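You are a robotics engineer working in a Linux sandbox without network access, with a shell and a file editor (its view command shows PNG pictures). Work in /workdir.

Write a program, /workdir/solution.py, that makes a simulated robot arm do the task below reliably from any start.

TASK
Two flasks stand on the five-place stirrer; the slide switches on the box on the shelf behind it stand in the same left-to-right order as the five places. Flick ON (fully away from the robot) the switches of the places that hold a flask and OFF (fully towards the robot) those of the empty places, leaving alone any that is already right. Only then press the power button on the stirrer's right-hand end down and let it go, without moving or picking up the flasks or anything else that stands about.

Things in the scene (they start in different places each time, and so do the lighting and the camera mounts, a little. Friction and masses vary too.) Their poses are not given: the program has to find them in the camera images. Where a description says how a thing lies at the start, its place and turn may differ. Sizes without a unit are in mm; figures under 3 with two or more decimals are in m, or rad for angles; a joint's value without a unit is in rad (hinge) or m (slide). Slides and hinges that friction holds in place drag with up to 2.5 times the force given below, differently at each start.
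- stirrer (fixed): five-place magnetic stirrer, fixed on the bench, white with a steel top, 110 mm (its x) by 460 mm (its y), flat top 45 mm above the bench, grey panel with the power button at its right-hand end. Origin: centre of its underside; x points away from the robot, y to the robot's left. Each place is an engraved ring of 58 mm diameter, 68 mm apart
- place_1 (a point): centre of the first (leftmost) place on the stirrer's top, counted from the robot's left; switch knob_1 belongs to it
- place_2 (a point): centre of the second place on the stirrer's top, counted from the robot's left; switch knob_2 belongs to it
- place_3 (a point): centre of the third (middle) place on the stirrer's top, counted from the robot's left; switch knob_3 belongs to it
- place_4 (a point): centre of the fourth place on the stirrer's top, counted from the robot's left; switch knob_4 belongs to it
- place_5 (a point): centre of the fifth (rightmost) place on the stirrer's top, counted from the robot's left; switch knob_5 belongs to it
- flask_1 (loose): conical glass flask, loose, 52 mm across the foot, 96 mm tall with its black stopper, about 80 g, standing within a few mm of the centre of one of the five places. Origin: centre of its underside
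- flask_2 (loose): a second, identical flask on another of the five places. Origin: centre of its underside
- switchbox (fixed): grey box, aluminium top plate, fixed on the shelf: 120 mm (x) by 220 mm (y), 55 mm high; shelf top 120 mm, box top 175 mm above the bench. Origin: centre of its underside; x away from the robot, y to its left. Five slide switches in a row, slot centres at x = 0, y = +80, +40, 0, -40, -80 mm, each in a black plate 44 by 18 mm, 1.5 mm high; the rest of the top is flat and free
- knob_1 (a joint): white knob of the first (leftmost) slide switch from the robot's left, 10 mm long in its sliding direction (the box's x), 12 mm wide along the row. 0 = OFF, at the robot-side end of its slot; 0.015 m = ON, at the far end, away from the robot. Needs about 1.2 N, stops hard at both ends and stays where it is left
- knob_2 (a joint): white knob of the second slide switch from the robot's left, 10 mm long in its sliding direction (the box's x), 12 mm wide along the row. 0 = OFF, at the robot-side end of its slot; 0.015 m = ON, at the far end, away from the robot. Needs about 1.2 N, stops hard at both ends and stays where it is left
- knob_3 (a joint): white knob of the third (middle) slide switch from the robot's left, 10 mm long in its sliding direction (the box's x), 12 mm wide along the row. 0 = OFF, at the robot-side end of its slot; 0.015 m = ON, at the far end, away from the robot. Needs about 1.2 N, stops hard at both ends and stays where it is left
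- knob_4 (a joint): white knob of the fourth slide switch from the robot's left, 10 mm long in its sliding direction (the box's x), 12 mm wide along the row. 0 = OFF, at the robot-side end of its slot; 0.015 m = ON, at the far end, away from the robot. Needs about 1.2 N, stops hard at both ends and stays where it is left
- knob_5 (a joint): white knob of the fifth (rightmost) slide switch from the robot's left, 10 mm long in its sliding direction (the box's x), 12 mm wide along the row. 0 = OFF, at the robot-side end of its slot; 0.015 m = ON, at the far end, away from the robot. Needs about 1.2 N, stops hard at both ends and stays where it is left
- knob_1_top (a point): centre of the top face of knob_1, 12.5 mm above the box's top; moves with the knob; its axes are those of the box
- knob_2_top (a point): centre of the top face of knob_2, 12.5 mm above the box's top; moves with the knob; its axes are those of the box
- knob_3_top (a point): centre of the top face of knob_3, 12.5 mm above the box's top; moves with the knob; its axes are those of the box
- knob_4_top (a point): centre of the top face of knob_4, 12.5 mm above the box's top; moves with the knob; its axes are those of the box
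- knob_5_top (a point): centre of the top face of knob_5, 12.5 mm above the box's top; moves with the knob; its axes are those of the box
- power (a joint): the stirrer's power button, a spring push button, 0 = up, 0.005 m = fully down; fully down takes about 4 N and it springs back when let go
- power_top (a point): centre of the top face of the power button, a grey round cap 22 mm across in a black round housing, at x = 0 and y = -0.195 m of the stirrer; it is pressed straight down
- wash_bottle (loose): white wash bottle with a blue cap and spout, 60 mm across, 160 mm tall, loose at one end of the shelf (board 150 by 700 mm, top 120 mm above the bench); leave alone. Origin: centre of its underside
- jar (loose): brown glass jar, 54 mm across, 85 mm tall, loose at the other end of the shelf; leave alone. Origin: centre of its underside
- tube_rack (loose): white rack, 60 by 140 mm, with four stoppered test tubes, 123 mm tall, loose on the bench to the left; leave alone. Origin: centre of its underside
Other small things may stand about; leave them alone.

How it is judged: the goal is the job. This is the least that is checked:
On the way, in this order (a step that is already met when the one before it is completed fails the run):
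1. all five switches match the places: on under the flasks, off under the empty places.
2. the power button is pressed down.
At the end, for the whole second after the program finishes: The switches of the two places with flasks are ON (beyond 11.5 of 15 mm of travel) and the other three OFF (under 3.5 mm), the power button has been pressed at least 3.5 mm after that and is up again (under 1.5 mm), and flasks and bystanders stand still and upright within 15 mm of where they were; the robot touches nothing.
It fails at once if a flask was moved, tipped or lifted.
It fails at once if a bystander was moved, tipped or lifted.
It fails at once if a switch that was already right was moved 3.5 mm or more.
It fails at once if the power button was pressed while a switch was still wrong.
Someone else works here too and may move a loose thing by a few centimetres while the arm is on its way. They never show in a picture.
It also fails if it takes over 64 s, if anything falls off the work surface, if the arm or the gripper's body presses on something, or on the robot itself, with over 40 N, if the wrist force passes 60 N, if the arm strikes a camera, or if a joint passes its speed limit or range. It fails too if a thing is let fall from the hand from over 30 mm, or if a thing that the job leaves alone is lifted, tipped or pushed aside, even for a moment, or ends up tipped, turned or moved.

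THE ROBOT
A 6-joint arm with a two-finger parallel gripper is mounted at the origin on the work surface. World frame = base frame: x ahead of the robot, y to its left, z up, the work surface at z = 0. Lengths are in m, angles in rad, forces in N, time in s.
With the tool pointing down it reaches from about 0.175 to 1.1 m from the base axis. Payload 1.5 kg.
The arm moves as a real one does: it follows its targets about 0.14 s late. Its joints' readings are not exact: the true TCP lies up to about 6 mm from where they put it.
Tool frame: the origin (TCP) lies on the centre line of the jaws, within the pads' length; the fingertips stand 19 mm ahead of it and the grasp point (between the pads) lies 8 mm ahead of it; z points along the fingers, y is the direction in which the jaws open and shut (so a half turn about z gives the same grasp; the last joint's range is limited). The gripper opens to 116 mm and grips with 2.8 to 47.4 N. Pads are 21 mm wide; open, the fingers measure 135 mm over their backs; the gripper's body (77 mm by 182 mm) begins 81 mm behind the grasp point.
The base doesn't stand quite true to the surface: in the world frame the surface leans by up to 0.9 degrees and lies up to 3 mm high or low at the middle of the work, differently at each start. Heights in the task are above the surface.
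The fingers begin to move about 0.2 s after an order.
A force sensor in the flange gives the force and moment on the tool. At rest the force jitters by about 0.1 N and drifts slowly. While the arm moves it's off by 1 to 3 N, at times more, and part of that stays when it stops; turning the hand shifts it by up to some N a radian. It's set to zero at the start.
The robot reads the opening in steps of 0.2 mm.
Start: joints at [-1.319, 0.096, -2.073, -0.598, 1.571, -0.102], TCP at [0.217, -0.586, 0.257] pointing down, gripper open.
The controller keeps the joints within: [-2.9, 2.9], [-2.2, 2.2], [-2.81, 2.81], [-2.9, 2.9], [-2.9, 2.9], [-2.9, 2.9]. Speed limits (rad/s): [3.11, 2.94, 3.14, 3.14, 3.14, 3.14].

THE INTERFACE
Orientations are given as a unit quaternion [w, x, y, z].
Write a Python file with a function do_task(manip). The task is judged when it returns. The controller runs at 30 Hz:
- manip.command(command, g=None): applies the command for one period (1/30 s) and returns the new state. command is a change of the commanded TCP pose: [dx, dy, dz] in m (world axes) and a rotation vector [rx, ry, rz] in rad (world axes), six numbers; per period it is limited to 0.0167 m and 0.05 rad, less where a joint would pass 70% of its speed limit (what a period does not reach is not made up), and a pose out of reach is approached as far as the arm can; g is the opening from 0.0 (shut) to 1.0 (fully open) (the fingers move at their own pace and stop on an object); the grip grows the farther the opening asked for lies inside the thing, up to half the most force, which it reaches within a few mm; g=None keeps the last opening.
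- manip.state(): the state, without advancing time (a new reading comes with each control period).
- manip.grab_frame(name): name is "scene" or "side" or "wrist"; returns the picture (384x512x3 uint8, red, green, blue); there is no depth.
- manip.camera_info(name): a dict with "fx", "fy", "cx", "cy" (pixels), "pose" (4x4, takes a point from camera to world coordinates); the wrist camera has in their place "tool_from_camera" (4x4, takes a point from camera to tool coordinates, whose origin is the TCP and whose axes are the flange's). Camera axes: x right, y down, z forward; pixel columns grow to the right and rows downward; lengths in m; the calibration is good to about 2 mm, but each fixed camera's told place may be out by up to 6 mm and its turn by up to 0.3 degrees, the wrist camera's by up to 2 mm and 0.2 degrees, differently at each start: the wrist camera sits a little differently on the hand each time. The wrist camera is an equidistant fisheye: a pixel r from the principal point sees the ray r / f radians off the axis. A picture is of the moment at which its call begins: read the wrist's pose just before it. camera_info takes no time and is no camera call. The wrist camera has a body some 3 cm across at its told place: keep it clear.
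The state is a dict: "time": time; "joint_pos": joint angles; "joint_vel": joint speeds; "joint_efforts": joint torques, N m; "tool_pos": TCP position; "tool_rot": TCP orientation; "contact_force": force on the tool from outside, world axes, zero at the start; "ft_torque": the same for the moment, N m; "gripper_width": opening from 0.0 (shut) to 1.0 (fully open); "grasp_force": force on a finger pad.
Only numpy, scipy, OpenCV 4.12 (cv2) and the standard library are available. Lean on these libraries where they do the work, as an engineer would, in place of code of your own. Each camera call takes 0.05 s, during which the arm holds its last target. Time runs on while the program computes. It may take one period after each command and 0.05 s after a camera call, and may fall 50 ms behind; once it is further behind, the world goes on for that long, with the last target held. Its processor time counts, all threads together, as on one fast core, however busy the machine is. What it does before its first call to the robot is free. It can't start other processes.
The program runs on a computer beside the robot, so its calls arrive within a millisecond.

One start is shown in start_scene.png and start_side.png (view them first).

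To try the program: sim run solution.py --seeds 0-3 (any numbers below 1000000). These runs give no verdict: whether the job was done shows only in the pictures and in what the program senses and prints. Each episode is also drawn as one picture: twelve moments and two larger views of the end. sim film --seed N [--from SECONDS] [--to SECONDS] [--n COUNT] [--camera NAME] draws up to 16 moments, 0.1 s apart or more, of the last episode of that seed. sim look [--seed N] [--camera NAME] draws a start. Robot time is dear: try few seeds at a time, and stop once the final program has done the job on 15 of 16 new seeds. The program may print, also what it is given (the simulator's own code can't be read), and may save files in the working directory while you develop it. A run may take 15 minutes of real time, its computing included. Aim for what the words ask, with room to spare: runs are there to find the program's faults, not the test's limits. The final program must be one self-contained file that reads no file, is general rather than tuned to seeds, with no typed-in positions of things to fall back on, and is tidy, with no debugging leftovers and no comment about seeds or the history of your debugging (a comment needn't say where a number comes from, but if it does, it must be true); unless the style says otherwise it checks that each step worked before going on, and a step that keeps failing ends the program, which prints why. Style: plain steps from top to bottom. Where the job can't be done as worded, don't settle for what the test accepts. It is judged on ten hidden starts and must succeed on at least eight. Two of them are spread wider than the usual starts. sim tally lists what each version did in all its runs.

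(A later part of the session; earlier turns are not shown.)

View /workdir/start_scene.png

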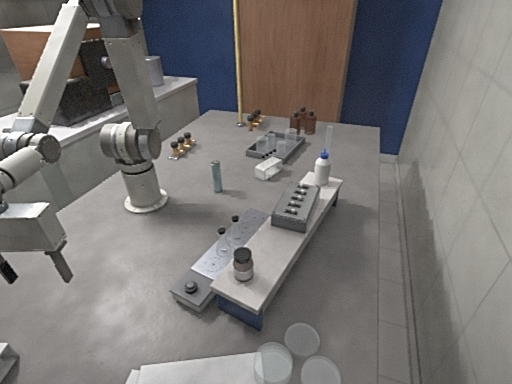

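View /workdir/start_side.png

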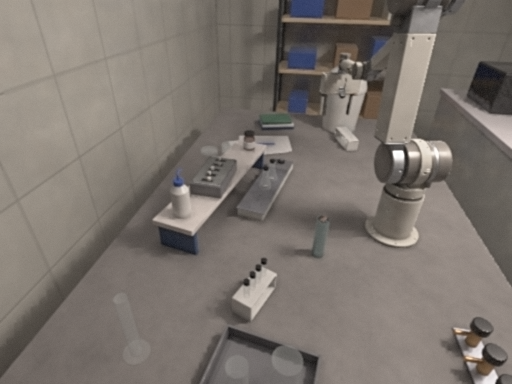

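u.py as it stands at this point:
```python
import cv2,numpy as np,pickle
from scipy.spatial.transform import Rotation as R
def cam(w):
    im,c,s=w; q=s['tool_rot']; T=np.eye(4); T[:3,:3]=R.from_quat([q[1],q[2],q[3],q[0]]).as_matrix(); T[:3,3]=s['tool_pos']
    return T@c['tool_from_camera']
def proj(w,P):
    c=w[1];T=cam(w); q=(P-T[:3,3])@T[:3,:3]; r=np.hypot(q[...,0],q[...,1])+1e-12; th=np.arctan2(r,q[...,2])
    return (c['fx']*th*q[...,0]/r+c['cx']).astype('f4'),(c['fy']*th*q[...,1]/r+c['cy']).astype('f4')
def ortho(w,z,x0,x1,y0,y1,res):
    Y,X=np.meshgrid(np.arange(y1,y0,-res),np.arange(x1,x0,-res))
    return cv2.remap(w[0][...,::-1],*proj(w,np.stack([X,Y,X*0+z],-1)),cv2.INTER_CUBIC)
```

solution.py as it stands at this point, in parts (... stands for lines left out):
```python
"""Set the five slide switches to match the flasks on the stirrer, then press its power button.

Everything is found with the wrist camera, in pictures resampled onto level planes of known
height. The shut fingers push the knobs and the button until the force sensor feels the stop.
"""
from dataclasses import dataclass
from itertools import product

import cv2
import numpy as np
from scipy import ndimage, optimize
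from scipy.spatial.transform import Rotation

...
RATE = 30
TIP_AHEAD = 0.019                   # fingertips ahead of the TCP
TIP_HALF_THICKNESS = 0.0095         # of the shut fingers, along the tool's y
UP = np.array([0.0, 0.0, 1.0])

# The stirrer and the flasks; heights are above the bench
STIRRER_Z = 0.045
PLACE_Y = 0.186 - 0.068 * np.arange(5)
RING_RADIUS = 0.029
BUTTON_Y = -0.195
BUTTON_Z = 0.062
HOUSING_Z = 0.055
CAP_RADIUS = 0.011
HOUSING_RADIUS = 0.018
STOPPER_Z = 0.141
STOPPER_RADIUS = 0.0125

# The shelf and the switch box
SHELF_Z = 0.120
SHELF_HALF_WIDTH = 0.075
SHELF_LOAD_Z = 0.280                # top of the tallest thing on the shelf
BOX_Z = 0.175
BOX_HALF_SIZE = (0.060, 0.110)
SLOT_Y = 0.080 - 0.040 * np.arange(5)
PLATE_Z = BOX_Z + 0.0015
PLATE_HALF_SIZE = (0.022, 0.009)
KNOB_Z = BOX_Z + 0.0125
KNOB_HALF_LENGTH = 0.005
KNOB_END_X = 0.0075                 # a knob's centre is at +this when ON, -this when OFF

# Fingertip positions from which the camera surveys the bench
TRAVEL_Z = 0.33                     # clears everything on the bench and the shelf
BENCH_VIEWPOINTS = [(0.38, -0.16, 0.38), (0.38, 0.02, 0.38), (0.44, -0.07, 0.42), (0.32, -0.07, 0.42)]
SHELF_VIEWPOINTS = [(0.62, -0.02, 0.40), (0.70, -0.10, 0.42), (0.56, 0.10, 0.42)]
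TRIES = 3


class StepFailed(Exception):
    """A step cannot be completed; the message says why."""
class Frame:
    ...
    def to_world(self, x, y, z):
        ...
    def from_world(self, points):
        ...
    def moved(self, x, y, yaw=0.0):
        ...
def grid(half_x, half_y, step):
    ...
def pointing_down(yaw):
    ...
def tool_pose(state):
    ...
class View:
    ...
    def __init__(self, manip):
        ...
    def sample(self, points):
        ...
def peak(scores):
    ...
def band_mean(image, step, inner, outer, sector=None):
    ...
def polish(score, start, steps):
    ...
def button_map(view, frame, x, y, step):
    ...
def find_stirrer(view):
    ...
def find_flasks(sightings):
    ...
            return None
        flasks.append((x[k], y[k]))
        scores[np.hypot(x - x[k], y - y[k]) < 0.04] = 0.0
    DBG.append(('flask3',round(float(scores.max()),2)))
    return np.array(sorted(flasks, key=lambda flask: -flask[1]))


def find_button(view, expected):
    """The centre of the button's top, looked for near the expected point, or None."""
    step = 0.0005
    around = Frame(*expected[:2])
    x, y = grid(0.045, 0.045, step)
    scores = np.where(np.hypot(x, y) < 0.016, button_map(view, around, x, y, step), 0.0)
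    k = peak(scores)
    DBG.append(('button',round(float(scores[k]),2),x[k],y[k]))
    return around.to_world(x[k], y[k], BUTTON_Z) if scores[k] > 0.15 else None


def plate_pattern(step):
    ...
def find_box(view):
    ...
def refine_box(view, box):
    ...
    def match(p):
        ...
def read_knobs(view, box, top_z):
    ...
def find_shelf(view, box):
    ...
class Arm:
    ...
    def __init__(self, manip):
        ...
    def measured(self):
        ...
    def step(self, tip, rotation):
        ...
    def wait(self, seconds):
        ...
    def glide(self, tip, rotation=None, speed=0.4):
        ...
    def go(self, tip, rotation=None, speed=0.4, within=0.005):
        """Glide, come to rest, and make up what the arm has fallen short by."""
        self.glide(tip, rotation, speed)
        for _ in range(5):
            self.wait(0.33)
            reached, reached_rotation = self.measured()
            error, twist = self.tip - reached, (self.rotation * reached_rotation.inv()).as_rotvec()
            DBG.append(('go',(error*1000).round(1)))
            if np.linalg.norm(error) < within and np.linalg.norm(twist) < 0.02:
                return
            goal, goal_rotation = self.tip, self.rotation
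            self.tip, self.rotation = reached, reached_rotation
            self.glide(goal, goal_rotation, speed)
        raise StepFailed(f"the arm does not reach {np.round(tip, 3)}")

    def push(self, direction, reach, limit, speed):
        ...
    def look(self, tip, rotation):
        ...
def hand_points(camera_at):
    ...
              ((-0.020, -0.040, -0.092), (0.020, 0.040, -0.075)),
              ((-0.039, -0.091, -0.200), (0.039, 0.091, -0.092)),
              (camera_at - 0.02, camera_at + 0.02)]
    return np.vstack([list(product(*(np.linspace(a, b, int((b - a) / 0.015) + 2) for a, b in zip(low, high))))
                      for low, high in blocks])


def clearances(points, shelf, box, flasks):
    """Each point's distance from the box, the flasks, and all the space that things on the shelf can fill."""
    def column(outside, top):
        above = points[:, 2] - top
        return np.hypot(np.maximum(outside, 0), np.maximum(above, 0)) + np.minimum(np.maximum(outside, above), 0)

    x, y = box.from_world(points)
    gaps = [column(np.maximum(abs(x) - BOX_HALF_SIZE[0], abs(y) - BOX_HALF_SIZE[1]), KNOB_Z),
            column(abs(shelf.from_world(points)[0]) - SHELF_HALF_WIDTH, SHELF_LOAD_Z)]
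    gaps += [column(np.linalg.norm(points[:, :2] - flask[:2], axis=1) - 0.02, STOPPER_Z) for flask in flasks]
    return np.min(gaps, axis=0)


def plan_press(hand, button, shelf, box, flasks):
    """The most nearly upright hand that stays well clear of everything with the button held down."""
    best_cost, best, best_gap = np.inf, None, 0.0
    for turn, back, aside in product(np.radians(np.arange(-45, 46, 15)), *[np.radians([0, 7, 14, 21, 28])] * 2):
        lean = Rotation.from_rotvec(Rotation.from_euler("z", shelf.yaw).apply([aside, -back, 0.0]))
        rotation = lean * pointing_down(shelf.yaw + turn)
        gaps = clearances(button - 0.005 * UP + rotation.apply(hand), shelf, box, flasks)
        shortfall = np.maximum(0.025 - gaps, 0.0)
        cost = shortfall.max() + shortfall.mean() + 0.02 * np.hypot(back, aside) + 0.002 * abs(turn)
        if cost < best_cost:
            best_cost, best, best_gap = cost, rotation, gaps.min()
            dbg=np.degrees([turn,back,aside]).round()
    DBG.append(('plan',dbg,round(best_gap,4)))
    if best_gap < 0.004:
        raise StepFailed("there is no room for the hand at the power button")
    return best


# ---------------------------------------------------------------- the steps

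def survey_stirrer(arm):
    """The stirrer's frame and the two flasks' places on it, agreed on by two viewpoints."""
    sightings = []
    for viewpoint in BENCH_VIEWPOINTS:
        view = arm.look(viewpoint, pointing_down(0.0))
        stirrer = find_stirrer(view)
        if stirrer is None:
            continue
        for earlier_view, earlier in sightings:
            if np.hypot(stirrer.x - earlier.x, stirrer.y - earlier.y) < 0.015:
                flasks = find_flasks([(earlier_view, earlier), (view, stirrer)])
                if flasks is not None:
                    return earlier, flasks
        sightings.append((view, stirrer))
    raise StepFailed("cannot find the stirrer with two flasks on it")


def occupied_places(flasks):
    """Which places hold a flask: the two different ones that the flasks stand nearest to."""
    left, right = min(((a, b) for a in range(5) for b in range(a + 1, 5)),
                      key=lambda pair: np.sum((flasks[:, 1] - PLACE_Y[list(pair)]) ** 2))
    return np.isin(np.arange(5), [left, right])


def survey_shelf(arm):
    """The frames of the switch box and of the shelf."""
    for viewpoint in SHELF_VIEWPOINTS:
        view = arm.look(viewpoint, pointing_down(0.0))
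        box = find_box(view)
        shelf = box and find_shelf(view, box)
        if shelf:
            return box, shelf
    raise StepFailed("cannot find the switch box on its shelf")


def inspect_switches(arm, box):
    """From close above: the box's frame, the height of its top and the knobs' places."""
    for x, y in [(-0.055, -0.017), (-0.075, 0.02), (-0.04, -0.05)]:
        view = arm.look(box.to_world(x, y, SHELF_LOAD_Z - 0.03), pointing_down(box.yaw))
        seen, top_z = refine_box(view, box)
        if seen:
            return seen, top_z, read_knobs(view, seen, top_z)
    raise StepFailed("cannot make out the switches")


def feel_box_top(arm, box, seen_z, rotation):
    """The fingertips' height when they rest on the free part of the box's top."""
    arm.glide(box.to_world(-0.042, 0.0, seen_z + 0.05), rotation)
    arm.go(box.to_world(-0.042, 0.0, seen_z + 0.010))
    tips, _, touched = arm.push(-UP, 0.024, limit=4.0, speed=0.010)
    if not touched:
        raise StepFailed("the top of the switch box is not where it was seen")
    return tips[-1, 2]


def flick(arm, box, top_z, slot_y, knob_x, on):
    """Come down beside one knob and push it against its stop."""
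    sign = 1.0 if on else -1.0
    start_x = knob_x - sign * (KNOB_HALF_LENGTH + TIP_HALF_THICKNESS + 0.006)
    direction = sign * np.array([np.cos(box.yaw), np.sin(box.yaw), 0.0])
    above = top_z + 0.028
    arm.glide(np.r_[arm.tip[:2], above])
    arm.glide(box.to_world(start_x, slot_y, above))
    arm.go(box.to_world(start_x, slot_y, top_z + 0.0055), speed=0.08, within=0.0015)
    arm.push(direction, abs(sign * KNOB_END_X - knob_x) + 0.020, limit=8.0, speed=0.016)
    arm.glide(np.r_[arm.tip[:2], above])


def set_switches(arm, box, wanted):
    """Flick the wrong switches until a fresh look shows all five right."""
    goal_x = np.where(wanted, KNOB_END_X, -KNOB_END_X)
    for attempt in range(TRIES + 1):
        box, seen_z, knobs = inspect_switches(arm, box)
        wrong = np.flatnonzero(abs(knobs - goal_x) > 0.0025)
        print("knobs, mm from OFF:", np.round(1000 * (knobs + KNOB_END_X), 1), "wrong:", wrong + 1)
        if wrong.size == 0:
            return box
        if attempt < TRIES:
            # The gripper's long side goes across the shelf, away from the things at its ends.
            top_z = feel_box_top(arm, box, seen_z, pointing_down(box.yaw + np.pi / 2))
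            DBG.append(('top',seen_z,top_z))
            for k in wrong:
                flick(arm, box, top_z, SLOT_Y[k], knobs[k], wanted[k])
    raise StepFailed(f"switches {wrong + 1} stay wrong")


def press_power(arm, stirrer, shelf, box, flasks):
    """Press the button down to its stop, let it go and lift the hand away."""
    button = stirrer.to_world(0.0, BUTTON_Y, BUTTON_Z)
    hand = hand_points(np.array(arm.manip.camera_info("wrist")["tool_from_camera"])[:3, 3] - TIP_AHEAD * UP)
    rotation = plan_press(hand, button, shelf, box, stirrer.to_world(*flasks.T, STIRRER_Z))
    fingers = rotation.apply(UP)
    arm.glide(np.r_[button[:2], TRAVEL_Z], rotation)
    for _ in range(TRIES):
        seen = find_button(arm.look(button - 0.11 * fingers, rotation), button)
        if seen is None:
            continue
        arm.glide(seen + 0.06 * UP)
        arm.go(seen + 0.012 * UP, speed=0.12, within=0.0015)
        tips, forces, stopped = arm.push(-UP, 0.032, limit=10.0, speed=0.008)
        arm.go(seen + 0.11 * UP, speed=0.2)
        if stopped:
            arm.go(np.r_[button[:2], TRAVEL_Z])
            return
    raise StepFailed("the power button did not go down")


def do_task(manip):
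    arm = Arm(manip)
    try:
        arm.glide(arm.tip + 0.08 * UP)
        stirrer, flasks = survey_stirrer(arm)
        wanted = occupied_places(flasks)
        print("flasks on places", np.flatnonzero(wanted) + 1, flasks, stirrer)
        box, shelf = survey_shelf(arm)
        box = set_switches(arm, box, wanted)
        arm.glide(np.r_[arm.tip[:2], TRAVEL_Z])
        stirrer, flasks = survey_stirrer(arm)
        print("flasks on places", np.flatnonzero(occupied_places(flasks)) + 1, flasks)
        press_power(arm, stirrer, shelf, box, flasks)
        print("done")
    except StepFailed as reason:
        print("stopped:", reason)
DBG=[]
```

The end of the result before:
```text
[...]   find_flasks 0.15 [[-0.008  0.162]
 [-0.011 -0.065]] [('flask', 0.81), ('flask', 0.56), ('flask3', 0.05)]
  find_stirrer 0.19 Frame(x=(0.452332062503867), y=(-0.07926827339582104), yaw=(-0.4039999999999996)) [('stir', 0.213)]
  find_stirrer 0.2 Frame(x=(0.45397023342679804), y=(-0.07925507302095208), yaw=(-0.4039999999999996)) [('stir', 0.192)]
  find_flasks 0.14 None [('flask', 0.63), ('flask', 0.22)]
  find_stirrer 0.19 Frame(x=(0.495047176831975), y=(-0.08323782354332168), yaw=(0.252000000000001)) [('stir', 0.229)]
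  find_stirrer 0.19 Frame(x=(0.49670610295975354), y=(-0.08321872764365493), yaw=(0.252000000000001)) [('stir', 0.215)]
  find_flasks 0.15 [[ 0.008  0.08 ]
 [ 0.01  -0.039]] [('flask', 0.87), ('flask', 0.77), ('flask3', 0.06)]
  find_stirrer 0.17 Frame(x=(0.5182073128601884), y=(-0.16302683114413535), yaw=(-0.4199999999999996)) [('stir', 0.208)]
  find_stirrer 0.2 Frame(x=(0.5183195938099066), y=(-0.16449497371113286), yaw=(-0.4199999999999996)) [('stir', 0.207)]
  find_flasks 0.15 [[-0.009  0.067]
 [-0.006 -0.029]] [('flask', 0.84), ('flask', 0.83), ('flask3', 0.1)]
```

```bash
cd /workdir; cat solution.py wrap.py > dev.py; sim run dev.py --seeds 2
```

```text
seed 2: ran (37.95 s, 0.92 s of it while the program computed)
  peaks (forces smoothed over 0.04 s; joint_speed as a share of its limit): {'wrist_N': 37.66, 'joint_speed': 0.47}
  printed:
      [2.7] ('go', ([1.3, 0.5, 0.9]))
      [2.9] ('stir', 0.224)
      [4.2] ('go', ([-0.6,  0.5, -1.8]))
      [4.3] ('stir', 0.231)
      [4.4] ('flask', 0.8)
      [4.4] ('flask', 0.69)
      [4.4] ('flask3', 0.06)
    flasks on places [3 4] [[ 0.009  0.079]
     [ 0.011 -0.041]] Frame(x=np.float64(0.4945459212755116), y=np.float64(-0.08253313523207725), yaw=np.float64(0.252000000000001))
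      [5.9] ('go', ([ 1.7, -0.7,  0. ]))
      [6.0] ('box', (0.69), ([-0.0008,  0.0005, -0.0053,  0.0004]))
      [6.2] ('shelf', 0.214)
      [7.5] ('go', ([-0.8,  0.7, -1.8]))
      [7.6] ('box', (0.76), ([-0.0014,  0.0014, -0.0017,  0.0016]))
    knobs, mm from OFF: [ 0.7 14.5 14.8  0.5 14.2] wrong: [2 4 5]
      [10.1] ('go', ([-0.3,  0.5, -0.4]))
      [11.3] ('push', [(-0.5, 0.2), (-0.8, 0.0), (-0.5, -0.2), (0.6, -0.0), (2.1, -0.0), (3.6, 0.1), (4.8, 0.2), (5.8, 0.4), (6.8, 0.1), (7.9, 0.6), (8.8, 7.7)], ([ 0.2, -0.4, -8.8]))
      [11.5] ('top', (0.1766446392065074), (0.17785367576505284))
      [13.3] ('go', ([-0.3,  0.6, -1.1]))
      [14.8] ('push', [(-0.7, 0.3), (0.2, 0.1), (2.3, 0.5), (4.3, 0.8), (5.6, 1.5), (6.8, 1.6), (8.3, 1.7), (9.9, 1.8), (11.5, 1.6), (13.1, 1.8), (14.7, 1.7), (16.3, 1.5), (17.9, 1.6), (19.2, 11.3)], ([-17.6,   7.6,   0.9]))
      [16.8] ('go', ([ 0.1,  0.4, -0.6]))
      [18.5] ('push', [(0.1, 0.2), (0.1, 0.1), (-0.1, 0.5), (0.1, 0.2), (2.8, 0.6), (6.2, -0.1), (8.4, 2.4), (9.9, 2.4), (11.4, 2.9), (13.0, 3.1), (14.6, 3.0), (16.2, 3.0), (17.9, 2.7), (19.5, 2.8), (21.1, 2.8), (22.4, 13.6)], ([20.4, -9.3,  0.7]))
      [20.4] ('go', ([-0.3,  0.9, -0.9]))
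      [21.9] ('push', [(-0.7, 0.2), (0.3, 0.4), (2.3, -0.2), (4.2, -0.1), (5.4, 1.7), (6.7, 1.4), (8.2, 1.3), (9.8, 1.4), (11.4, 1.8), (13.0, 1.7), (14.6, 1.5), (16.2, 1.8), (17.8, 1.6), (19.1, 11.9)], ([-17.7,   7.1,   1. ]))
      [24.5] ('go', ([-1.1,  1.2, -2.1]))
      [24.5] ('box', (0.76), ([-0.0001, -0.    ,  0.0008,  0.0015]))
    knobs, mm from OFF: [ 0.7 -0.3 14.8 15.   0. ] wrong: []
      [26.6] ('go', ([-1. , -0.1, -2.1]))
      [26.8] ('stir', 0.227)
      [28.1] ('go', ([ 0.2,  1.4, -0.4]))
      [28.2] ('stir', 0.222)
      [28.3] ('flask', 0.79)
      [28.3] ('flask', 0.67)
      [28.3] ('flask3', 0.05)
    flasks on places [3 4] [[ 0.008  0.079]
     [ 0.01  -0.04 ]]
      [28.3] ('plan', ([ 0., 28.,  0.]), (0.0073))
      [30.9] ('go', ([-1.7,  0.9, -3.4]))
      [31.0] ('button', 0.46, (0.0), (0.0))
      [32.5] ('go', ([-0.1,  0.4, -1. ]))
      [34.1] ('push', [(-1.0, -0.0), (-1.2, -0.1), (-1.0, -0.3), (0.2, 0.2), (1.4, 0.1), (2.4, 0.1), (3.1, 0.8), (3.8, 1.3), (4.6, 1.9), (5.4, 2.3), (6.2, 2.8), (7.0, 3.4), (7.7, 3.7), (8.5, 6.0), (8.7, 11.0)], ([ 0.4, -0.6, -8.7]))
      [35.4] ('go', ([-0.6,  0.8, -0.3]))
      [36.6] ('go', ([ 1. , -0.4,  1.5]))
    done
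    rec 0
seed 2 drawn, picture: /workdir/pics/film_7_2.png
1 run
```

View /workdir/pics/film_7_2.png

```bash
cd /workdir; python3 -c "
from u import *
w=pickle.load(open('d2/0.pkl','rb'))
cv2.imwrite('pics/o.png',np.vstack([np.hstack([a[0] for a in w[:3]]),np.hstack([w[3][0],w[4][0],w[7][0]]),np.hstack([ortho(w[i],.055,.545-.048,.545+.048,-.27+.03,-.27+.03+.128,.00025)[:384,:512,::-1] for i in (0,1,7)])])[...,::-1])"; sim film --seed 2 --from 32.5 --to 34.5 --n 4 --camera side
```

View /workdir/pics/o.png

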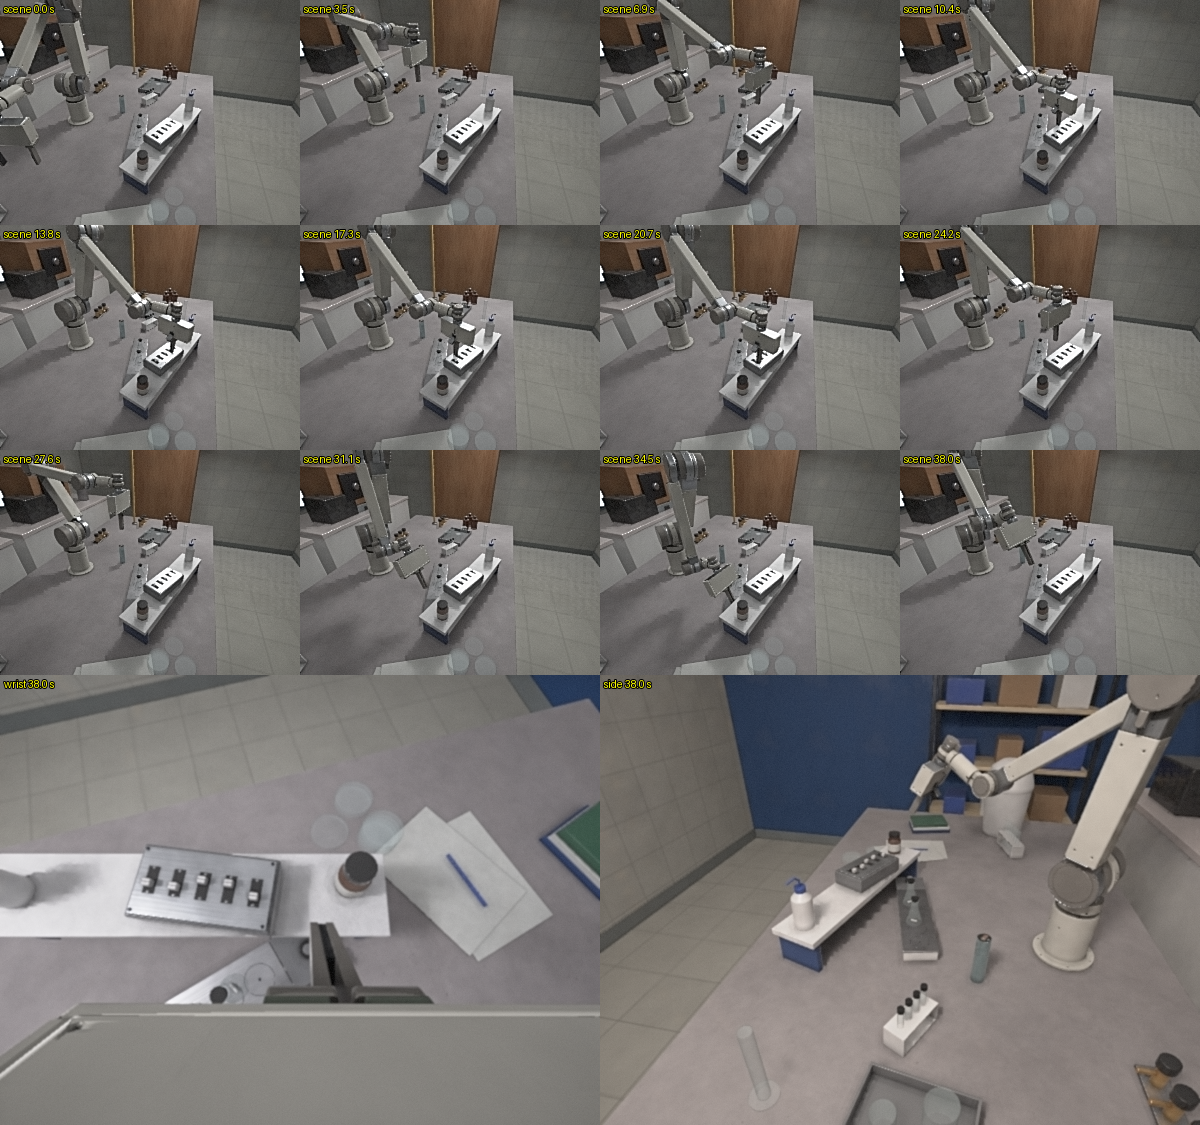

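```text
picture: /workdir/pics/part_2_2.png
```

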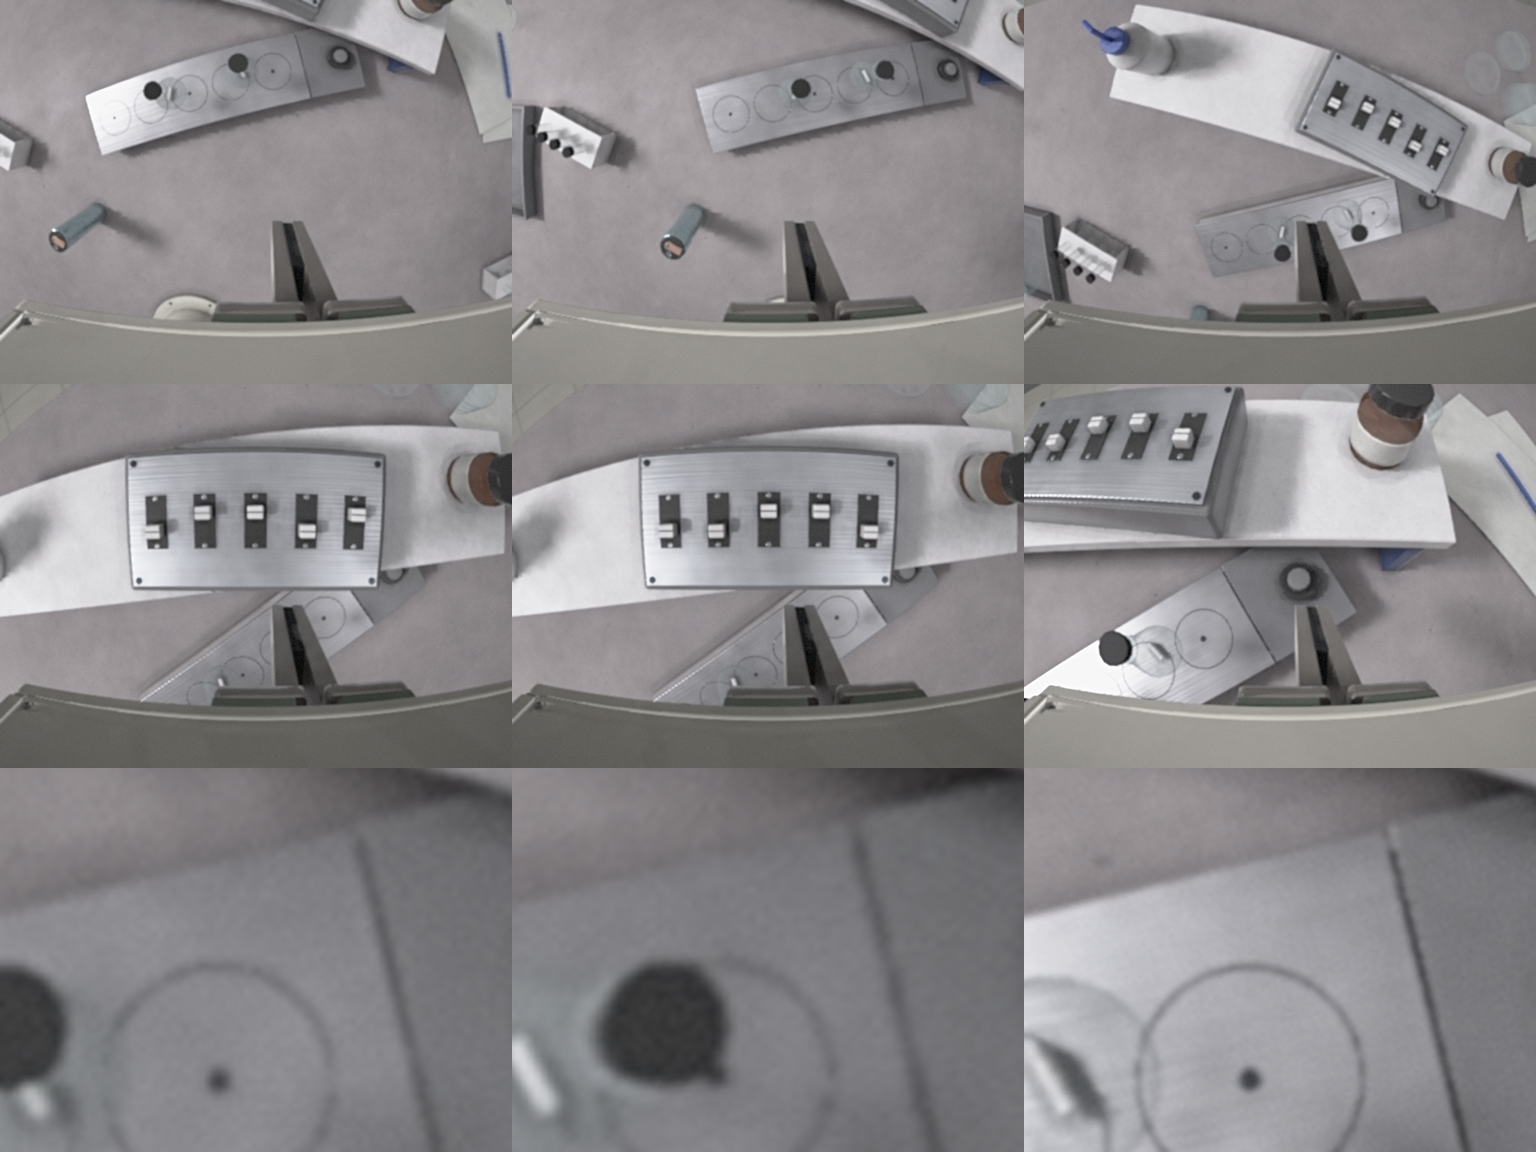

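```bash
cd /workdir; python3 - <<'E'
s=open('solution.py').read()
def rep(a,b):
    global s
    assert s.count(a)==1,(s.count(a),a); s=s.replace(a,b)
def between(a,b,new):
    global s
    i=s.index(a); j=s.index(b,i) if b else len(s); s=s[:i]+new+s[j:]
rep("SHELF_LOAD_Z = 0.280                # top of the tallest thing on the shelf","SHELF_LOAD_Z = 0.300                # just above the tallest thing on the shelf")
rep("BUTTON_Z = 0.062","BUTTON_Z = 0.065")
rep("TRAVEL_Z = 0.33 ","TRAVEL_Z = 0.34 ")
rep("[(0.38, -0.16, 0.38), (0.38, 0.02, 0.38),","[(0.39, -0.16, 0.39), (0.39, 0.02, 0.39),")
rep("def find_button(",'''def find_centre_dots(sightings):
    """Which of the five places show a small dark dot at their centre in either view."""
    step = 0.0005
    x, y = grid(0.014, 0.014, step)
    depth = np.zeros(5)
    for (view, stirrer), k in product(sightings, range(5)):
        image = view.sample(stirrer.to_world(x, y + PLACE_Y[k], STIRRER_Z))
        around = np.min([band_mean(image, step, 0.004, 0.0065, sector) for sector in range(8)], axis=0)
        contrast = around - band_mean(image, step, 0.0, 0.0015)
        depth[k] = max(depth[k], contrast[np.hypot(x, y) < 0.004].max())
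    DBG.append(('dots',depth.round(2)))
    return depth > 0.15


def find_button(''')
between("    def push(","    def look(",'''    def push(self, direction, free, reach, limit):
        """Move along direction, creeping after the first free stretch, until the resistance passes limit.

        Gives way at once. Returns the fingertips' place and the resistance in each period,
        and whether the limit was met within reach.
        """
        start, travel = self.tip, 0.0
        at_rest = self.wait(0.13)
        tips, forces = [], []
        while travel < reach and (not forces or forces[-1] < limit):
            travel += (0.018 if travel < free else 0.007) / RATE
            state = self.step(start + travel * direction, self.rotation)
            tips.append(self.measured()[0])
            forces.append((at_rest - state["contact_force"]) @ direction)
        DBG.append(('push',[(round(1000*float((t-start)@direction),1),round(float(f),1)) for t,f in zip(tips,forces)][::-6][::-1],((tips[-1]-start)*1000).round(1)))
        self.step(self.tip - 0.004 * direction, self.rotation)
        self.wait(0.2)
        return np.array(tips), np.array(forces), forces[-1] >= limit

''')
between("def clearances(","# ---------------------------------------------------------------- the steps",'''def clearances(points, shelf, box, flasks):
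    """Each point's distance from the box, the shelf, the space that things on it fill, and the flasks."""
    def column(outside, top):
        above = points[:, 2] - top
        return np.hypot(np.maximum(outside, 0), np.maximum(above, 0)) + np.minimum(np.maximum(outside, above), 0)

    x, y = box.from_world(points)
    off_shelf = abs(shelf.from_world(points)[0]) - SHELF_HALF_WIDTH
    gaps = [column(np.maximum(abs(x) - BOX_HALF_SIZE[0], abs(y) - BOX_HALF_SIZE[1]), KNOB_Z),
            column(off_shelf, SHELF_Z), column(off_shelf + 0.015, SHELF_LOAD_Z)]
    gaps += [column(np.linalg.norm(points[:, :2] - flask[:2], axis=1) - 0.02, STOPPER_Z) for flask in flasks]
    return np.min(gaps, axis=0)


def low_edge(rotation):
    """From the middle of the fingertips to near their lowest edge, which is what a leaning hand presses with."""
    downhill = rotation.inv().apply(-UP)[:2]
    return rotation.apply(np.r_[0.006 * np.clip(downhill / 0.1, -1, 1), 0.0])


def plan_press(hand, button, shelf, box, flasks):
    """The most nearly upright hand that stays well clear of everything with the button held down."""
    best_cost, best, best_gap = np.inf, None, 0.0
    leans = np.radians([0, 7, 14, 21, 28])
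    for turn, back, aside in product(np.radians(np.arange(-45, 46, 15)), leans, leans):
        lean = Rotation.from_rotvec(Rotation.from_euler("z", shelf.yaw).apply([aside, -back, 0.0]))
        rotation = lean * pointing_down(shelf.yaw + turn)
        gaps = clearances(button - BUTTON_TRAVEL * UP - low_edge(rotation) + rotation.apply(hand), shelf, box, flasks)
        shortfall = np.maximum(0.025 - gaps, 0.0)
        cost = shortfall.max() + shortfall.mean() + 0.02 * np.hypot(back, aside) + 0.002 * abs(turn)
        if cost < best_cost:
            best_cost, best, best_gap = cost, rotation, gaps.min()
            dbg=np.degrees([turn,back,aside]).round() #DBG
    DBG.append(('plan',dbg,round(best_gap,4),'edge',round(-shelf.from_world(button)[0]-.075,3)))
    if best_gap < 0.003:
        raise StepFailed("there is no room for the hand at the power button")
    return best


''')
rep("HOUSING_Z =","BUTTON_TRAVEL = 0.005\nHOUSING_Z =")
between("def survey_stirrer(","def survey_shelf",'''def survey_stirrer(arm):
    """The stirrer's frame, the flasks' (x, y) on it and its centre dots, from two views that agree."""
    sightings = []
    for viewpoint in BENCH_VIEWPOINTS:
        view = arm.look(viewpoint, pointing_down(0.0))
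        stirrer = find_stirrer(view)
        if stirrer is None:
            continue
        for earlier_view, earlier in sightings:
            if np.hypot(stirrer.x - earlier.x, stirrer.y - earlier.y) < 0.015:
                pair = [(earlier_view, earlier), (view, stirrer)]
                flasks = find_flasks(pair)
                if flasks is not None:
                    return earlier, flasks, find_centre_dots(pair)
        sightings.append((view, stirrer))
    raise StepFailed("cannot find the stirrer with two flasks on it")


def occupied_places(flasks, dots):
    """Which places hold a flask: the two different ones that the flasks stand nearest to.

    A flask that straddles two rings is about as near to one as to the other. Empty places
    show a centre dot, so only then is it given to the ring that shows none.
    """
    distance = np.hypot(flasks[:, :1], flasks[:, 1:] - PLACE_Y)
    cost = distance + STRADDLE_MARGIN * dots
    places = min(combinations(range(5), 2), key=lambda pair: cost[[0, 1], pair].sum())
    for row, place in zip(distance, places):
        doubt = " (it straddles two places)" if np.delete(row, place).min() < row[place] + STRADDLE_MARGIN else ""
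        print(f"flask on place {place + 1}, {1000 * row[place]:.0f} mm from its centre{doubt}")
    return np.isin(np.arange(5), places)


''')
rep("import product","import combinations, product")
rep("STOPPER_RADIUS = 0.0125\n","STOPPER_RADIUS = 0.0125\nSTRADDLE_MARGIN = 0.016             # a flask no nearer than this to one place than to the next straddles them\n")
rep("box.to_world(x, y, SHELF_LOAD_Z - 0.03)","box.to_world(x, y, INSPECT_Z)")
rep("BENCH_VIEWPOINTS = ","INSPECT_Z = 0.25                    # here the gripper's body can turn above the things on the shelf\nBENCH_VIEWPOINTS = ")
rep("arm.glide(box.to_world(-0.042, 0.0, seen_z + 0.05), rotation)\n    arm.go(box.to_world(-0.042, 0.0, seen_z + 0.010))","arm.glide(box.to_world(-0.042, 0.0, INSPECT_Z), rotation)\n    arm.go(box.to_world(-0.042, 0.0, seen_z + 0.010))")
rep("arm.push(-UP, 0.024, limit=4.0, speed=0.010)","arm.push(-UP, free=0.002, reach=0.024, limit=4.0)")
between("    start_x = knob_x","def set_switches",'''    gap = 0.008
    start_x = knob_x - sign * (KNOB_HALF_LENGTH + TIP_HALF_THICKNESS + gap)
    to_stop = gap + abs(sign * KNOB_END_X - knob_x)
    direction = sign * np.array([np.cos(box.yaw), np.sin(box.yaw), 0.0])
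    above = top_z + 0.028
    arm.glide(np.r_[arm.tip[:2], above])
    arm.glide(box.to_world(start_x, slot_y, above))
    arm.go(box.to_world(start_x, slot_y, top_z + 0.0055), speed=0.08, within=0.0015)
    arm.push(direction, free=to_stop - 0.003, reach=to_stop + 0.012, limit=7.0)
    arm.glide(np.r_[arm.tip[:2], above])


''')
rep("box.yaw + np.pi / 2","box.yaw - np.pi / 2")
rep("knobs[k], wanted[k])\n","knobs[k], wanted[k])\n            arm.glide(np.r_[arm.tip[:2], INSPECT_Z])\n")
between("    fingers = rotation",None,'''    arm.glide(np.r_[button[:2], TRAVEL_Z], rotation)
    for _ in range(TRIES):
        seen = find_button(arm.look(button - rotation.apply([0.0, 0.0, 0.115]), rotation), button)
        if seen is None:
            continue
        touching = seen - low_edge(rotation)
        arm.glide(touching + 0.10 * UP)
        arm.go(touching + 0.012 * UP, speed=0.15, within=0.0015)
        tips, forces, stopped = arm.push(-UP, free=0.007, reach=0.030, limit=9.0)
        arm.glide(touching + 0.10 * UP, speed=0.2)
        # The button gives against its spring before it stops; anything else stops the fingers at once.
        give = tips[forces < max(1.0, forces[0] + 0.1)][-1, 2] - tips[-1, 2]
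        DBG.append(('btn z',tips[forces < 1.0][-1, 2]+low_edge(rotation)[2]))
        print(f"the button gave {1000 * give:.1f} mm under {forces[-1]:.0f} N")
        if stopped and give > 0.0035:
            arm.go(np.r_[button[:2], TRAVEL_Z])
            return
    raise StepFailed("cannot press the power button down")


def do_task(manip):
    arm = Arm(manip)
    try:
        arm.glide(arm.tip + 0.08 * UP)
        stirrer, flasks, dots = survey_stirrer(arm)
        box, shelf = survey_shelf(arm)

        # Set the switches, then make sure that nobody has moved a flask in the meantime.
        for _ in range(TRIES):
            wanted, before = occupied_places(flasks, dots), flasks
            arm.glide(box.to_world(-0.05, 0.0, TRAVEL_Z))
            box = set_switches(arm, box, wanted)
            arm.glide(np.r_[arm.tip[:2], TRAVEL_Z])
            stirrer, flasks, dots = survey_stirrer(arm)
            DBG.append(('flasks',before,flasks,stirrer,box,shelf))
            if abs(flasks - before).max() < 0.008 or np.array_equal(occupied_places(flasks, dots), wanted):
                break
        else:
            raise StepFailed("the flasks keep changing places")

        press_power(arm, stirrer, shelf, box, flasks)
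        print("done")
    except StepFailed as reason:
        print("stopped:", reason)
DBG=[]
''')
s=s.replace("        DBG.append(('go',(error*1000).round(1)))\n","            DBG.append(('go',(error*1000).round(1))) if _ else 0\n").replace("                DBG.append(('go'","            DBG.append(('go'")
open('solution.py','w').write(s)
E
cat solution.py wrap.py > dev.py; sim run dev.py --seeds 10-13 | cut -c1-420
```

```text
seed 10: ran (31.64 s, 0.91 s of it while the program computed)
  peaks (forces smoothed over 0.04 s; joint_speed as a share of its limit): {'wrist_N': 28.53, 'joint_speed': 0.46}
  printed:
      [2.9] ('stir', 0.222)
      [4.4] ('stir', 0.224)
      [4.5] ('flask', 0.76)
      [4.5] ('flask', 0.74)
      [4.5] ('flask3', 0.11)
      [4.5] ('dots', ([0.37, 0.39, 0.35, 0.  , 0.  ]))
      [6.0] ('box', (0.8), ([ 0.0016, -0.0009,  0.003 ,  0.0026]))
      [6.1] ('shelf', 0.206)
    flask on place 3, 26 mm from its centre
    flask on place 5, 29 mm from its centre
      [7.8] ('box', (0.81), ([ 0.0003,  0.0006, -0.0005,  0.0028]))
    knobs, mm from OFF: [-0.3 14.8 14.5  0.  14. ] wrong: [2]
      [11.7] ('push', [(-0.9, 0.0), (1.6, 0.5), (3.5, 0.6), (5.1, 0.3), (6.5, 0.2), (7.8, 7.8)], ([ 0.1, -0.5, -7.8]))
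      [11.9] ('top', (0.177836676961326), (0.1800562670582669))
      [15.4] ('push', [(0.4, -0.0), (4.7, 0.5), (7.6, 1.4), (11.2, 1.4), (14.8, 1.8), (18.4, 1.8), (20.5, 1.5), (21.6, 7.6)], ([-21.1,   4.6,   0.9]))
      [18.6] ('box', (0.81), ([-0.0001,  0.    ,  0.0021,  0.0029]))
    knobs, mm from OFF: [ 0.2 -0.3 14.5  0.  14. ] wrong: []
      [20.9] ('stir', 0.23)
      [22.4] ('stir', 0.218)
      [22.4] ('flask', 0.76)
      [22.4] ('flask', 0.74)
      [22.4] ('flask3', 0.09)
      [22.4] ('dots', ([0.4 , 0.41, 0.38, 0.  , 0.  ]))
      [22.4] ('flasks', ([[ 0.008,  0.025],
           [ 0.014, -0.061]]), ([[ 0.009,  0.025],
           [ 0.015, -0.061]]), Frame(x=(0.45615250719194284), y=(-0.14951789242316668), yaw=(-0.48399999999999965)), Frame(x=(0.6395718050212893), y=(-0.032541938565103415), yaw=(-0.2353902759515388)), Frame(x=(0.6452241326129582), y=(-0.03359298269444798), yaw=(-0.08699565849035029)))
      [22.5] ('plan', ([15.,  0.,  0.]), (0.0369), 'edge', (0.179))
      [25.1] ('button', 0.47, (-0.003), (-0.001))
      [28.1] ('push', [(-1.0, -0.2), (0.7, 0.0), (5.0, 0.4), (7.4, 2.1), (8.7, 2.9), (10.1, 3.8), (11.4, 15.5)], ([  0.1,  -0.5, -11.4]))
      [29.0] ('btn z', (0.07128987496925741))
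    the button gave 5.7 mm under 15 N
    done
    rec 2
seed 11: ran (40.16 s, 0.79 s of it while the program computed)
  peaks (forces smoothed over 0.04 s; joint_speed as a share of its limit): {'wrist_N': 41.89, 'joint_speed': 0.44}
  printed:
      [2.9] ('stir', 0.241)
      [4.3] ('stir', 0.23)
      [4.4] ('flask', 0.94)
      [4.4] ('flask', 0.77)
      [4.4] ('flask3', 0.01)
      [4.4] ('dots', ([0.02, 0.52, 0.01, 0.46, 0.27]))
      [6.0] ('box', (0.75), ([-0.0003,  0.0001,  0.0407,  0.0008]))
      [6.1] ('shelf', 0.24)
    flask on place 1, 20 mm from its centre
    flask on place 5, 20 mm from its centre
      [7.9] ('box', (0.74), ([-0.0003,  0.0015, -0.0013,  0.0009]))
    knobs, mm from OFF: [ 0.2 14.  14.8  0.  13.5] wrong: [1 2 3]
      [11.9] ('push', [(-1.0, -0.2), (0.1, -0.1), (2.7, 0.0), (4.3, 0.0), (5.8, 0.2), (7.2, -0.1), (8.4, 11.1)], ([ 0.1, -0.5, -8.4]))
      [12.1] ('top', (0.17587389221171854), (0.17745359908702232))
      [16.0] ('push', [(0.5, 0.2), (0.7, 0.6), (7.6, 0.1), (11.9, 3.5), (15.5, 3.3), (19.1, 3.4), (21.0, 3.2), (22.4, 3.0), (23.9, 3.1), (25.0, 9.0)], ([23.6, -8.2,  0.6]))
      [19.6] ('push', [(-0.8, 0.4), (2.3, 0.1), (5.3, -0.1), (8.9, 1.8), (12.8, 1.4), (16.5, 1.9), (19.4, 1.8), (20.4, 8.5)], ([-19.5,   6. ,   0.9]))
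      [23.3] ('push', [(-0.1, -0.1), (3.8, 0.4), (6.4, 3.1), (9.9, 3.0), (13.7, 2.9), (17.5, 3.1), (20.1, 2.5), (21.2, 7.8)], ([-20.3,   6.2,   1. ]))
      [26.4] ('box', (0.73), ([-0.0001, -0.    , -0.0022,  0.0011]))
    knobs, mm from OFF: [14.8 -0.3 -0.3  0.2 13.8] wrong: []
      [28.9] ('stir', 0.237)
      [30.3] ('stir', 0.233)
      [30.4] ('flask', 0.95)
      [30.4] ('flask', 0.77)
      [30.4] ('flask3', 0.0)
      [30.4] ('dots', ([0.  , 0.46, 0.  , 0.48, 0.28]))
      [30.4] ('flasks', ([[-0.016,  0.174],
           [ 0.001, -0.066]]), ([[-0.015,  0.175],
           [ 0.001, -0.066]]), Frame(x=(0.4608039004704752), y=(-0.05085031690518843), yaw=(-0.24399999999999944)), Frame(x=(0.66219497536482), y=(0.03082235460605962), yaw=(-0.3227843368401161)), Frame(x=(0.665965511923276), y=(0.028075423265620677), yaw=(-0.30675475782407957)))
      [30.4] ('plan', ([15.,  7.,  7.]), (0.0262), 'edge', (0.085))
      [32.9] ('button', 0.4, (0.0), (0.002))
      [35.0] ('go', ([ 0.7, -0.7,  0.7]))
      [36.6] ('push', [(0.8, -0.1), (3.0, -0.4), (7.0, -0.5), (9.3, 1.0), (10.5, 1.9), (11.9, 2.4), (13.3, 3.0), (14.6, 10.8)], ([ -0.8,   0.9, -14.6]))
      [37.6] ('btn z', (0.06751215097068346))
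    the button gave 5.1 mm under 11 N
    done
    rec 4
seed 12: ran (39.71 s, 0.88 s of it while the program computed)
  peaks (forces smoothed over 0.04 s; joint_speed as a share of its limit): {'wrist_N': 49.43, 'joint_speed': 0.45}
  printed:
      [2.9] ('stir', 0.198)
      [4.3] ('stir', 0.216)
      [4.4] ('flask', 0.91)
      [4.4] ('flask', 0.86)
      [4.4] ('flask3', 0.1)
      [4.4] ('dots', ([0.44, 0.52, 0.51, 0.06, 0.06]))
      [6.0] ('box', (0.78), ([-0.001 , -0.0014, -0.0017,  0.0073]))
      [6.1] ('shelf', 0.215)
    flask on place 4, 7 mm from its centre
    flask on place 5, 13 mm from its centre
      [7.8] ('box', (0.79), ([ 0.0001,  0.0001, -0.0015,  0.0077]))
    knobs, mm from OFF: [ 0.5 14.8 14.2  0.  14.8] wrong: [2 3 4]
      [12.1] ('push', [(-0.9, 0.2), (1.2, 0.3), (3.3, 0.3), (4.8, -0.4), (6.2, 0.2), (7.7, 0.2), (9.1, 0.1), (10.4, 4.4)], ([  0.1,  -0.5, -10.4]))
      [12.3] ('top', (0.18273237576556373), (0.18234361642650054))
      [16.0] ('push', [(0.5, -0.0), (4.9, -0.2), (7.7, 0.3), (11.2, 2.4), (14.8, 2.3), (18.4, 2.6), (20.6, 2.1), (21.9, 2.1), (23.1, 7.5)], ([-23.1,   0.9,   0.9]))
      [19.8] ('push', [(-0.3, 0.4), (3.6, -0.2), (6.7, 0.2), (10.0, 2.0), (13.7, 2.1), (17.3, 2.0), (20.1, 2.4), (21.5, 1.7), (22.7, 7.1)], ([-22.7,   1.1,   0.9]))
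      [23.6] ('push', [(-0.0, 0.1), (-0.3, 0.4), (3.6, 0.2), (9.2, 2.1), (12.6, 2.3), (16.3, 2.2), (19.8, 2.5), (21.7, 2.5), (22.9, 7.3)], ([22.8, -2. ,  0.7]))
      [26.7] ('box', (0.78), ([-0.0001,  0.    ,  0.0033,  0.0077]))
    knobs, mm from OFF: [ 1.2  0.2  0.2 15.  14.5] wrong: []
      [29.1] ('stir', 0.197)
      [30.6] ('stir', 0.22)
      [30.7] ('flask', 0.94)
      [30.7] ('flask', 0.87)
      [30.7] ('flask3', 0.11)
      [30.7] ('dots', ([0.42, 0.51, 0.55, 0.03, 0.06]))
      [30.7] ('flasks', ([[ 0.003, -0.012],
           [-0.011, -0.093]]), ([[ 0.004, -0.011],
           [-0.01 , -0.092]]), Frame(x=(0.5122158851643868), y=(0.10637432641924721), yaw=(0.22000000000000097)), Frame(x=(0.6815120697821178), y=(0.010504262365676368), yaw=(-0.05984581463106914)), Frame(x=(0.685458039726486), y=(0.009586170110756598), yaw=(-0.19918695098993228)))
      [30.7] ('plan', ([ 0., 28., 21.]), (0.019), 'edge', (0.035))
      [33.1] ('button', 0.26, (0.0005), (0.0015))
      [36.2] ('push', [(-1.1, -0.2), (-0.2, -0.1), (4.1, 1.6), (6.7, 2.8), (8.0, 3.8), (8.8, 9.9)], ([ 0.7, -0.4, -8.8]))
      [37.1] ('btn z', (0.07405953223675027))
    the button gave 5.9 mm under 10 N
    done
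    rec 3
seed 13: stopped at 16.37 s: the force at the wrist passed 60 N (16.37 s, 0.57 s of it while the program computed)
  peaks (forces smoothed over 0.04 s; joint_speed as a share of its limit): {'wrist_N': 60.74, 'joint_speed': 0.44}
  printed:
      [2.9] ('stir', 0.187)
      [4.4] ('stir', 0.216)
      [4.5] ('flask', 0.75)
      [4.5] ('flask', 0.69)
      [4.5] ('flask3', 0.08)
      [4.5] ('dots', ([0.48, 0.12, 0.42, 0.  , 0.  ]))
      [6.0] ('box', (0.79), ([0.0002, 0.001 , 0.0185, 0.0033]))
      [6.1] ('shelf', 0.226)
    flask on place 2, 6 mm from its centre
    flask on place 5, 19 mm from its centre
      [7.8] ('box', (0.77), ([-0.001 ,  0.0004, -0.0044,  0.0035]))
    knobs, mm from OFF: [ 0.  14.5 14.2  0.5 14.2] wrong: [3]
      [12.0] ('push', [(-1.0, -0.1), (-0.4, -0.5), (2.4, -0.3), (4.1, -0.4), (5.5, -0.2), (7.0, -0.1), (8.4, -0.1), (9.7, 6.1)], ([ 0.1, -0.5, -9.7]))
      [12.2] ('top', (0.178501746034379), (0.17883977744298207))
      [15.8] ('push', [(-0.2, 0.0), (3.8, 0.6), (6.6, 0.7), (9.6, 1.8), (13.5, 1.6), (17.5, 1.8), (20.1, 1.8), (21.5, 2.0), (22.5, 9.2)], ([-20.8,   8.5,   1.1]))
    rec 1
seed 10 drawn, picture: /workdir/pics/film_11_10.png
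seed 11 drawn, picture: /workdir/pics/film_11_11.png
seed 12 drawn, picture: /workdir/pics/film_11_12.png
seed 13 drawn, picture: /workdir/pics/film_11_13.png
4 run
```

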